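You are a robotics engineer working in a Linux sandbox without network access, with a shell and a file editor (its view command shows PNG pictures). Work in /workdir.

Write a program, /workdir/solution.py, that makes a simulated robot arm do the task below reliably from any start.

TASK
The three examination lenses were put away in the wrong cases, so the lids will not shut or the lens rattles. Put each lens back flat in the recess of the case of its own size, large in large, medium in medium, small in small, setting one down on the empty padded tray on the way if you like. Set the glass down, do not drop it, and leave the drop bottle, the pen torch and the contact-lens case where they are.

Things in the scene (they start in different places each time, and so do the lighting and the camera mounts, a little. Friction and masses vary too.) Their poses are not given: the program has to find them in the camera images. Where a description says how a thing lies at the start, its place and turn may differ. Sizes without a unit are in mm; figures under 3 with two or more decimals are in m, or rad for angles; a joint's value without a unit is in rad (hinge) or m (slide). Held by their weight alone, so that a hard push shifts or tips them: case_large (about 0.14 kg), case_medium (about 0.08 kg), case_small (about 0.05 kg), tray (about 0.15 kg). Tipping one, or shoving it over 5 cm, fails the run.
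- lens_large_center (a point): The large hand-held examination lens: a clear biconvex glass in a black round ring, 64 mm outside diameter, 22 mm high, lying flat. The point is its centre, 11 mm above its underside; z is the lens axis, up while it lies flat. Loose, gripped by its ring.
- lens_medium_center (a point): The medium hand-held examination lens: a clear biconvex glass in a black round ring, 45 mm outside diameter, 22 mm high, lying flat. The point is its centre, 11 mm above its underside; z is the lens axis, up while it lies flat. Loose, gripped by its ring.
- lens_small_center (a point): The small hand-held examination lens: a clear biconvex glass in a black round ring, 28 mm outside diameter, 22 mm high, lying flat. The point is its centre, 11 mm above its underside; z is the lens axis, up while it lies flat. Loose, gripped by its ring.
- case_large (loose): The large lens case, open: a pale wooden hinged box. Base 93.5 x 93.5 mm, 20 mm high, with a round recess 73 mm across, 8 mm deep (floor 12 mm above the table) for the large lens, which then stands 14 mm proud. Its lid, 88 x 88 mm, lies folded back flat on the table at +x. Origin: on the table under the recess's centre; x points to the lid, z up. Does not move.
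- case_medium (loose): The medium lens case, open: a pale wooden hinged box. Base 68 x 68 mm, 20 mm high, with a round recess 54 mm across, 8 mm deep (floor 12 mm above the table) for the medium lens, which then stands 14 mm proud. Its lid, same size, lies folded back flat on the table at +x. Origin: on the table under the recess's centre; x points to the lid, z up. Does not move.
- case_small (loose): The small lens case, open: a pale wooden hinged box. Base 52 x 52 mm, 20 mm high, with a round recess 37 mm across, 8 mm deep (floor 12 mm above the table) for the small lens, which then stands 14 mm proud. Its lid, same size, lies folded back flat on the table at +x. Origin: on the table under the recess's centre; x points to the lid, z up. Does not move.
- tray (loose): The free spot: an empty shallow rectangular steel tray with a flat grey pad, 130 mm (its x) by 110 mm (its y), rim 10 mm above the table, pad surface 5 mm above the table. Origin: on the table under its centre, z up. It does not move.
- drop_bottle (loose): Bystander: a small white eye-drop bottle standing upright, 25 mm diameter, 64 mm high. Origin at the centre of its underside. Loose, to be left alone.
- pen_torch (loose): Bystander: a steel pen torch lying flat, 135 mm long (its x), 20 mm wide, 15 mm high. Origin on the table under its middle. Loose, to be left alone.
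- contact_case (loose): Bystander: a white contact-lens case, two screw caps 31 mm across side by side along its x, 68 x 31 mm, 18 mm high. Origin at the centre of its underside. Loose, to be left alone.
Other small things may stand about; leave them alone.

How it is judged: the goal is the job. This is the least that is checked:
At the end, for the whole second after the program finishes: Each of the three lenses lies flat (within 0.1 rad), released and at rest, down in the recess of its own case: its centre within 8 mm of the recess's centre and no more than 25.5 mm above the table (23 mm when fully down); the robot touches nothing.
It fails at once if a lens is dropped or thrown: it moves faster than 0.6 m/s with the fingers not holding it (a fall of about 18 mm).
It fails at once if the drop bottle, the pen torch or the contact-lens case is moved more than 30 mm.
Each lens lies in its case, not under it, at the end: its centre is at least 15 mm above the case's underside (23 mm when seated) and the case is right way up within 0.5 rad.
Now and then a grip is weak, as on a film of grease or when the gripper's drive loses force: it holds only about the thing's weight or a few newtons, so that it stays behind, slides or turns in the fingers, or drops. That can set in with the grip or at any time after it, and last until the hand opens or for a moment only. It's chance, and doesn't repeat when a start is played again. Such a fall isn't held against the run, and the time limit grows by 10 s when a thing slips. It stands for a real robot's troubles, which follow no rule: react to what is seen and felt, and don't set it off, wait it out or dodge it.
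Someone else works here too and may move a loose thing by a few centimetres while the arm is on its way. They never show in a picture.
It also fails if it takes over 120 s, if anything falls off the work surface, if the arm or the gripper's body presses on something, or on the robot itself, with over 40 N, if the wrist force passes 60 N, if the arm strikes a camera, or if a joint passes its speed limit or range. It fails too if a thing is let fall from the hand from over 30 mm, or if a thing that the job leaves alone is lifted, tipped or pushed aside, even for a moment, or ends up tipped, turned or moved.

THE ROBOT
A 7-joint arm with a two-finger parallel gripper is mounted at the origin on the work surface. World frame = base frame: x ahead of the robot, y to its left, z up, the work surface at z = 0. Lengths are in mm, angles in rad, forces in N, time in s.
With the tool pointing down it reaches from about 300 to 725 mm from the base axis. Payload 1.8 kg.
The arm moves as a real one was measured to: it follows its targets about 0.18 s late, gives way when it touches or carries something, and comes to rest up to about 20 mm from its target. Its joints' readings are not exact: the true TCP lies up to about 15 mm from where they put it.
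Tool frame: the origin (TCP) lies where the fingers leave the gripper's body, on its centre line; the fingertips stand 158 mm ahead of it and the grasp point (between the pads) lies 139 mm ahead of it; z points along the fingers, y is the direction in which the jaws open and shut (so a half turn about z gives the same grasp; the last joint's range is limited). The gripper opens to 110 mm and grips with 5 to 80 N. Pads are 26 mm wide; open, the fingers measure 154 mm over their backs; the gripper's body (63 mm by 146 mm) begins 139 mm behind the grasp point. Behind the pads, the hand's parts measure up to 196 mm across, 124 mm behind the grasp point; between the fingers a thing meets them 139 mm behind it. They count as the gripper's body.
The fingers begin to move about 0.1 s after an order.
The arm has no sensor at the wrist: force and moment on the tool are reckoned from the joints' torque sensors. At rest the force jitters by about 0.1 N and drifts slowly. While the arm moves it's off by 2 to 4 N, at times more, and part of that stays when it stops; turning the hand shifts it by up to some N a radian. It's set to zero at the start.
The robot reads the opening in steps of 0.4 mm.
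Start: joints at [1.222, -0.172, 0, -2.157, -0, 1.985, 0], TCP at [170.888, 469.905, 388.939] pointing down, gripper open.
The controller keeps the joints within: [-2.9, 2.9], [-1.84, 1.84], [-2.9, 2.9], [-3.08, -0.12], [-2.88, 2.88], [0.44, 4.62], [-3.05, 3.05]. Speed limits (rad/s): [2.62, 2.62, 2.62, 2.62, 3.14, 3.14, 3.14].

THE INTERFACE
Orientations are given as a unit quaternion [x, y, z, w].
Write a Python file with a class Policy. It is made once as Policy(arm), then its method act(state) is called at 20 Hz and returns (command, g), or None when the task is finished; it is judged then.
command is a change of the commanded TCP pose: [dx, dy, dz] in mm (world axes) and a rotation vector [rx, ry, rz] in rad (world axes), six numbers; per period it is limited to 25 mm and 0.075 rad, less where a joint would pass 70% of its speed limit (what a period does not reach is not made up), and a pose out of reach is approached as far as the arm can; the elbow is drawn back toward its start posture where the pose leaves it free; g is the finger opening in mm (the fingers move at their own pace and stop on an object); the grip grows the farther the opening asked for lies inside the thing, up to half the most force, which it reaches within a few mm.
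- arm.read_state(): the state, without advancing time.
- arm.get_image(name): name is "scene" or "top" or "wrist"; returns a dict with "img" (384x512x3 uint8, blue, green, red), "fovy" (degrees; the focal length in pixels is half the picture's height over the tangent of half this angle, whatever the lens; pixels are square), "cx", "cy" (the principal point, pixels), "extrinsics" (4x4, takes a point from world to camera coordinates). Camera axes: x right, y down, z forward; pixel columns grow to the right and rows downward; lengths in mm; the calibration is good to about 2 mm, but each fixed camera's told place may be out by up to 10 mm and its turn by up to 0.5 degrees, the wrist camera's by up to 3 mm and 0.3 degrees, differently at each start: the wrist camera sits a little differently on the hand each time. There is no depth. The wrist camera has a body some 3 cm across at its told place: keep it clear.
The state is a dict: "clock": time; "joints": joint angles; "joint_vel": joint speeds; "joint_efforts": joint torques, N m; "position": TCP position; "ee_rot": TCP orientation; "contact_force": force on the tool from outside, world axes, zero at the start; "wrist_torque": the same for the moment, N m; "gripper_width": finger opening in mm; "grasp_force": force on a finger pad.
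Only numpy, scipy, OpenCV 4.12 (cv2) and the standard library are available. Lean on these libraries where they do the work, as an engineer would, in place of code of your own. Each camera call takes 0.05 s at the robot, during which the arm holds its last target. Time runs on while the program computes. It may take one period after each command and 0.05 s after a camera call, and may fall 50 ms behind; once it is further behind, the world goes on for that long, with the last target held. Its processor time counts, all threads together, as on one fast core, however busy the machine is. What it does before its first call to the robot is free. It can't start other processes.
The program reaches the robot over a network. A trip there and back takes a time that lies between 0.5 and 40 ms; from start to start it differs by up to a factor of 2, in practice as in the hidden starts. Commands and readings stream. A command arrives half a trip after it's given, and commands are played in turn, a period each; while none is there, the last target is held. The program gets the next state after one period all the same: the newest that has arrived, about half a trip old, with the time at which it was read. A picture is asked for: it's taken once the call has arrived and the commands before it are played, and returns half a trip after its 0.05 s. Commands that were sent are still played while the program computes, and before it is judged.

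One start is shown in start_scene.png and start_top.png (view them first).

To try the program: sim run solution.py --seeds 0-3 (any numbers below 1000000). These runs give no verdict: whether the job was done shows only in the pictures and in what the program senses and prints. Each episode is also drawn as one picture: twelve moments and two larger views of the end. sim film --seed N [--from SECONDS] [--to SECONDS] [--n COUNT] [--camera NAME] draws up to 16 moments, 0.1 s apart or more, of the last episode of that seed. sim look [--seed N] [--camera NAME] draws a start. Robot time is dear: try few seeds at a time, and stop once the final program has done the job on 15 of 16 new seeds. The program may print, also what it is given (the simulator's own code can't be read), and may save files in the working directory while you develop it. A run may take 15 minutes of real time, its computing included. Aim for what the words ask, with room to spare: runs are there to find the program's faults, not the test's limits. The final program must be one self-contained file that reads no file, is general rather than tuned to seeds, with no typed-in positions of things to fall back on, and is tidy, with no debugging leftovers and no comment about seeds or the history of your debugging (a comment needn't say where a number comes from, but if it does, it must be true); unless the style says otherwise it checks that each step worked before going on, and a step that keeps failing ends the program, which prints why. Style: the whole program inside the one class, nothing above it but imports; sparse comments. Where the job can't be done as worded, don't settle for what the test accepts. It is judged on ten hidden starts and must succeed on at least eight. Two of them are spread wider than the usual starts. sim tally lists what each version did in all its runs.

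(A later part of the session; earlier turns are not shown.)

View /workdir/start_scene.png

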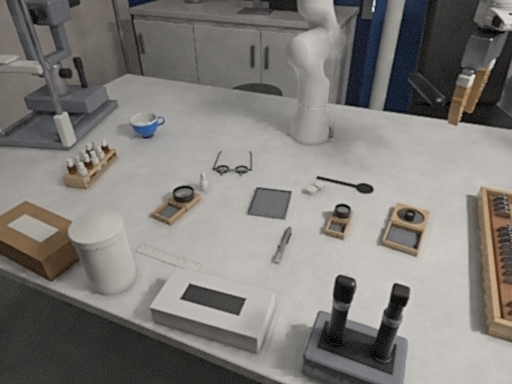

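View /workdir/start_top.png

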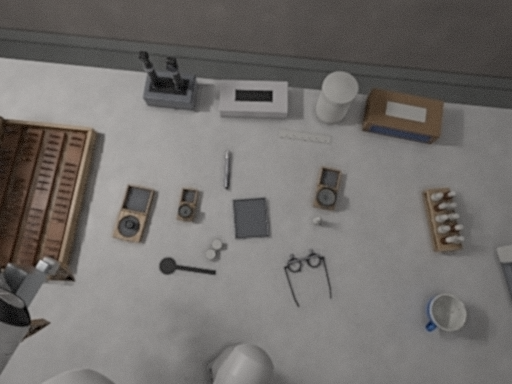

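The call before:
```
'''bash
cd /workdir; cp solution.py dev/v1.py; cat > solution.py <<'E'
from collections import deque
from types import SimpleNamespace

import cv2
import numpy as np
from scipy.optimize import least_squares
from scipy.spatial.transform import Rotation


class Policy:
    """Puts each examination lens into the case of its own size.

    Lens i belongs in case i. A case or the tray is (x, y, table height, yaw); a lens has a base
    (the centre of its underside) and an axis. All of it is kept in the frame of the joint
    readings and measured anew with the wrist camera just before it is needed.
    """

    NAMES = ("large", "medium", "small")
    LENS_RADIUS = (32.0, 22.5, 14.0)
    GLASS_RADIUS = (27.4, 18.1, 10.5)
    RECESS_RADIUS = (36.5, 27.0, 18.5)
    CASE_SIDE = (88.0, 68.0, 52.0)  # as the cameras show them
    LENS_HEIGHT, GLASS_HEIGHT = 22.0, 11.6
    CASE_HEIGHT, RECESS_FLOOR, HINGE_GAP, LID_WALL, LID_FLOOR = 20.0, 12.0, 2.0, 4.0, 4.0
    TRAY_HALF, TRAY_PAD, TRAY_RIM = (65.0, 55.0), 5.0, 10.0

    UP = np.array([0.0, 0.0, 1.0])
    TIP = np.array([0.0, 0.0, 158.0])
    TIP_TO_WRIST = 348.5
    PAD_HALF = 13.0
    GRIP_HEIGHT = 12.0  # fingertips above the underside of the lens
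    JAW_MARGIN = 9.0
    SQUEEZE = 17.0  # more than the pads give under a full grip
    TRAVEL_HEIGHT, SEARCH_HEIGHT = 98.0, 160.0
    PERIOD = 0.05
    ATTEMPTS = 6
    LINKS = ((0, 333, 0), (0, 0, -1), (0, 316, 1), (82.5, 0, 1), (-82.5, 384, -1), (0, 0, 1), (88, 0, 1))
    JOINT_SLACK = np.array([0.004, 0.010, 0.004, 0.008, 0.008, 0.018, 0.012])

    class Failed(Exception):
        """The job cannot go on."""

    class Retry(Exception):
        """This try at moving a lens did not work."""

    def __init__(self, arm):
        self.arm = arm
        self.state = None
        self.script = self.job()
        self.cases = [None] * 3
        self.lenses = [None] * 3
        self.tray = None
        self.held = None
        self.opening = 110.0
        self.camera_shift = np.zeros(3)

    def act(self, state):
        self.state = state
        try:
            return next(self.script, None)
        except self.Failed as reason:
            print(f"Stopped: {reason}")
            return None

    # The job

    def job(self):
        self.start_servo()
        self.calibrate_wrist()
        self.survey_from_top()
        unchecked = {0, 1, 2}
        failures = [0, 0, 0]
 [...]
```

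View /workdir/m.png

```text
/workdir/data/run_1799215869_540877.pkl [ 1.66 -0.14 -2.08]
21 2 [ 1.82  1.53 12.  ] [-0.  0.  1.] True s 0.78 a 1.00 g 32/31 freetilt 0.009  t 0.16 5
22 2 [ 1.75  1.59 12.  ] [-0.  0.  1.] True s 0.78 a 1.00 g 32/32 freetilt 0.029  t 0.16 5
23 2 [ 1.76  1.57 12.  ] [-0. -0.  1.] True s 0.74 a 1.00 g 32/31 freetilt 0.030  t 0.16 5
/workdir/data/run_1799216122_541143.pkl [1.97 0.03 1.34]
20 2 none [ 571.33 -642.49  -10.7 ]
21 2 none [ 581.33 -653.36  -11.88]
22 2 none [ 584.44 -639.5   -12.15]
23 2 none [ 572.57 -639.21  -12.64]
24 2 none [ 584.28 -635.24  -11.73]
25 2 none [ 591.8 -627.6  -12.2]
26 2 [ -25.34 -305.01    2.11] [0.1  0.15 0.98] False s 0.89 a 0.75 g 32/32 freetilt 0.184  t 0.37 9
27 2 none [ 581.47 -636.92  -12.15]
28 2 none [ 528.76 -641.08  -12.61]
29 2 [ -19.36 -301.68  -14.75] [-0.1   0.07  0.99] False s 0.89 a 0.75 g 28/28 freetilt 0.118  t 0.14 5
30 2 none [ 587.34 -638.39  -13.43]
31 2 none [ 584.02 -633.76  -11.27]
32 2 none [ 579.39 -654.35  -11.59]
33 2 none [ 536.03 -648.68  -13.43]
34 2 none [ 595.18 -623.42  -12.02]
35 2 none [ 542.19 -646.09  -13.43]
36 2 none [ 593.6  -624.16  -12.04]
37 2 none [ 541.08 -646.35  -13.43]
38 2 none [ 592.87 -630.53  -11.46]
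39 2 none [ 588.26 -644.04  -13.43]
40 2 [ -26.48 -305.77    2.21] [0.13 0.14 0.98] False s 0.89 a 0.73 g 32/32 freetilt 0.193  t 0.40 9
/workdir/data/run_1799216122_602559.pkl [ 1.66 -0.14 -2.08]
15 2 none [ 319.12 -160.12    2.69]
17 2 none [ 325.95 -155.82   23.57]
18 2 none [ 347.75 -210.37   21.28]
19 2 none [ 342.81 -213.11    3.8 ]
20 2 none [ 322.36 -157.5     5.52]
21 2 none [ 319.93 -158.14    4.62]
22 2 none [ 320.57 -154.36    5.71]
23 2 none [ 344.3  -209.78    3.99]
24 2 none [ 321.42 -150.22    5.03]
26 2 none [ 321.64 -154.23    4.94]
27 2 none [ 344.58 -213.68    4.91]
29 2 none [ 346.91 -216.94   21.88]
/workdir/data/run_1799216459_107821.pkl [ 1.78  1.09 -3.8 ]
4 2 [174.59 185.07  16.85] [ 0.1  -0.05  0.99] False s 0.95 a 0.73 g 29/29 freetilt 0.116  t 0.17 5
16 2 [-0.01 -0.39 12.  ] [ 0. -0.  1.] True s 0.82 a 1.00 g 32/32 freetilt 0.008  t 0.14 5
21 0 [ 0.38 -0.34 12.  ] [ 0. -0.  1.] True s 0.83 a 0.94 g 30/31 freetilt 0.011  t 0.17 5
26 1 [ 1.19 -0.76 12.  ] [-0. -0.  1.] True s 0.75 a 1.00 g 32/32 freetilt 0.026  t 0.20 5
/workdir/data/run_1799216459_332860.pkl [3.62 0.67 0.65]
21 0 [ 0.95 -1.32 12.  ] [ 0. -0.  1.] True s 0.79 a 0.97 g 31/31 freetilt 0.017  t 0.23 5
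26 1 [ 0.63 -0.08 12.  ] [-0.  0.  1.] True s 0.80 a 0.94 g 30/31 freetilt 0.010  t 0.21 5
27 1 [ 0.55 -0.31 12.  ] [-0.  0.  1.] True s 0.76 a 0.97 g 31/31 freetilt 0.026  t 0.21 5
28 1 [ 0.49 -0.25 12.  ] [-0.  0.  1.] True s 0.75 a 1.00 g 32/32 freetilt 0.013  t 0.21 5
29 1 [ 0.51 -0.09 12.  ] [-0. -0.  1.] True s 0.84 a 0.97 g 31/32 freetilt 0.009  t 0.21 5
32 1 [ 0.76 -0.55 12.  ] [-0.  0.  1.] True s 0.78 a 0.97 g 31/31 freetilt 0.003  t 0.20 5
40 2 [ 2.87  2.22 12.  ] [-0.  0.  1.] True s 0.87 a 0.97 g 31/31 freetilt 0.039  t 0.19 5
/workdir/data/run_1799216459_472014.pkl [ 1.13 -0.84 -1.22]
16 0 [ 1.61 -0.25 12.  ] [ 0. -0.  1.] True s 0.80 a 0.94 g 30/30 freetilt 0.014  t 0.20 5
21 1 [ 0.71 -0.65 12.  ] [ 0. -0.  1.] True s 0.80 a 0.97 g 31/31 freetilt 0.017  t 0.15 5
26 2 [ 1.23 -0.48 12.  ] [ 0. -0.  1.] True s 0.76 a 0.88 g 28/30 freetilt 0.038  t 0.13 5
27 2 [ 0.96 -0.43 12.  ] [ 0. -0.  1.] True s 0.75 a 0.88 g 28/31 freetilt 0.031  t 0.19 5
28 2 [ 1.07 -0.4  12.  ] [ 0. -0.  1.] True s 0.77 a 0.91 g 29/30 freetilt 0.017  t 0.19 5
29 2 [ 1.2  -0.27 12.  ] [ 0. -0.  1.] True s 0.83 a 1.00 g 32/32 freetilt 0.020  t 0.14 5
32 2 [ 0.84 -0.54 12.  ] [-0. -0.  1.] True s 0.79 a 0.91 g 29/30 freetilt 0.034  t 0.16 5
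33 2 [ 0.72 -0.48 12.  ] [-0. -0.  1.] True s 0.76 a 0.97 g 31/30 freetilt 0.027  t 0.19 5
34 2 [ 0.8  -0.78 12.  ] [ 0. -0.  1.] True s 0.78 a 0.91 g 29/31 freetilt 0.026  t 0.18 5
35 2 [ 0.62 -1.2  12.  ] [ 0. -0.  1.] True s 0.79 a 1.00 g 32/32 freetilt 0.017  t 0.20 5
/workdir/data/run_1799216459_899509.pkl [1.97 0.03 1.34]
16 2 [ 0.37 -0.01 12.  ] [-0.  0.  1.] True s 0.73 a 1.00 g 32/31 freetilt 0.025  t 0.16 5
17 2 [ 0.31 -0.74 12.  ] [-0.  0.  1.] True s 0.71 a 0.97 g 31/30 freetilt 0.034  t 0.16 5
18 2 [ 0.34 -0.69 12.  ] [-0.  0.  1.] True s 0.71 a 0.97 g 31/30 freetilt 0.029  t 0.13 5
19 2 [-5.02  0.05 16.54] [ 0.39 -0.05  0.92] False s 0.71 a 0.94 g 30/30 freetilt 0.402  t 0.34 8
20 2 [ 0.88 -0.28 12.  ] [ 0. -0.  1.] True s 0.76 a 0.94 g 30/30 freetilt 0.011  t 0.17 5
21 2 [ 0.6  -0.22 12.  ] [-0.  0.  1.] True s 0.72 a 0.97 g 31/32 freetilt 0.032  t 0.47 9
22 2 [ 0.59 -0.1  12.  ] [-0.  0.  1.] True s 0.72 a 1.00 g 32/32 freetilt 0.034  t 0.21 5
23 2 [ 0.51 -0.22 12.  ] [-0.  0.  1.] True s 0.70 a 1.00 g 32/32 freetilt 0.032  t 0.41 9
[ 523.92 -441.29]
14 [ 453.73 -137.46   18.1 ] [-0.98  0.19  0.01] 0.79 0.94 1.06 [ 443.01 -135.43   25.24] 22.0 0.3
15 [ 475.01 -280.53   34.62] [0.01 1.   0.1 ] 0.61 0.98 0.97 [ 475.09 -269.1    30.7 ] 28.0 0.0
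16 [ 427.6  -132.63   37.43] [ 0.89 -0.29  0.34] 0.93 0.83 0.81 [ 435.14 -135.03   47.79] 22.0 0.3
17 [ 449.31 -135.59   42.  ] [-0.98  0.15  0.11] 0.92 0.81 1.01 [ 439.23 -134.05   50.12] 22.0 0.3
18 [ 439.28 -140.78   24.59] [0.06 0.7  0.71] 0.9 0.78 0.94 [ 440.03 -132.34   33.09] 28.0 0.03
19 [ 430.81 -134.21   37.93] [ 0.97 -0.22  0.04] 0.86 0.81 0.95 [ 441.27 -136.6    45.34] 22.0 0.3
20 None 1.000795841217041
24 [ 433.37 -127.68   17.67] [ 0.97 -0.21  0.13] 0.9 0.8 1.0 [ 443.11 -129.75   26.08] 22.0 0.3
```

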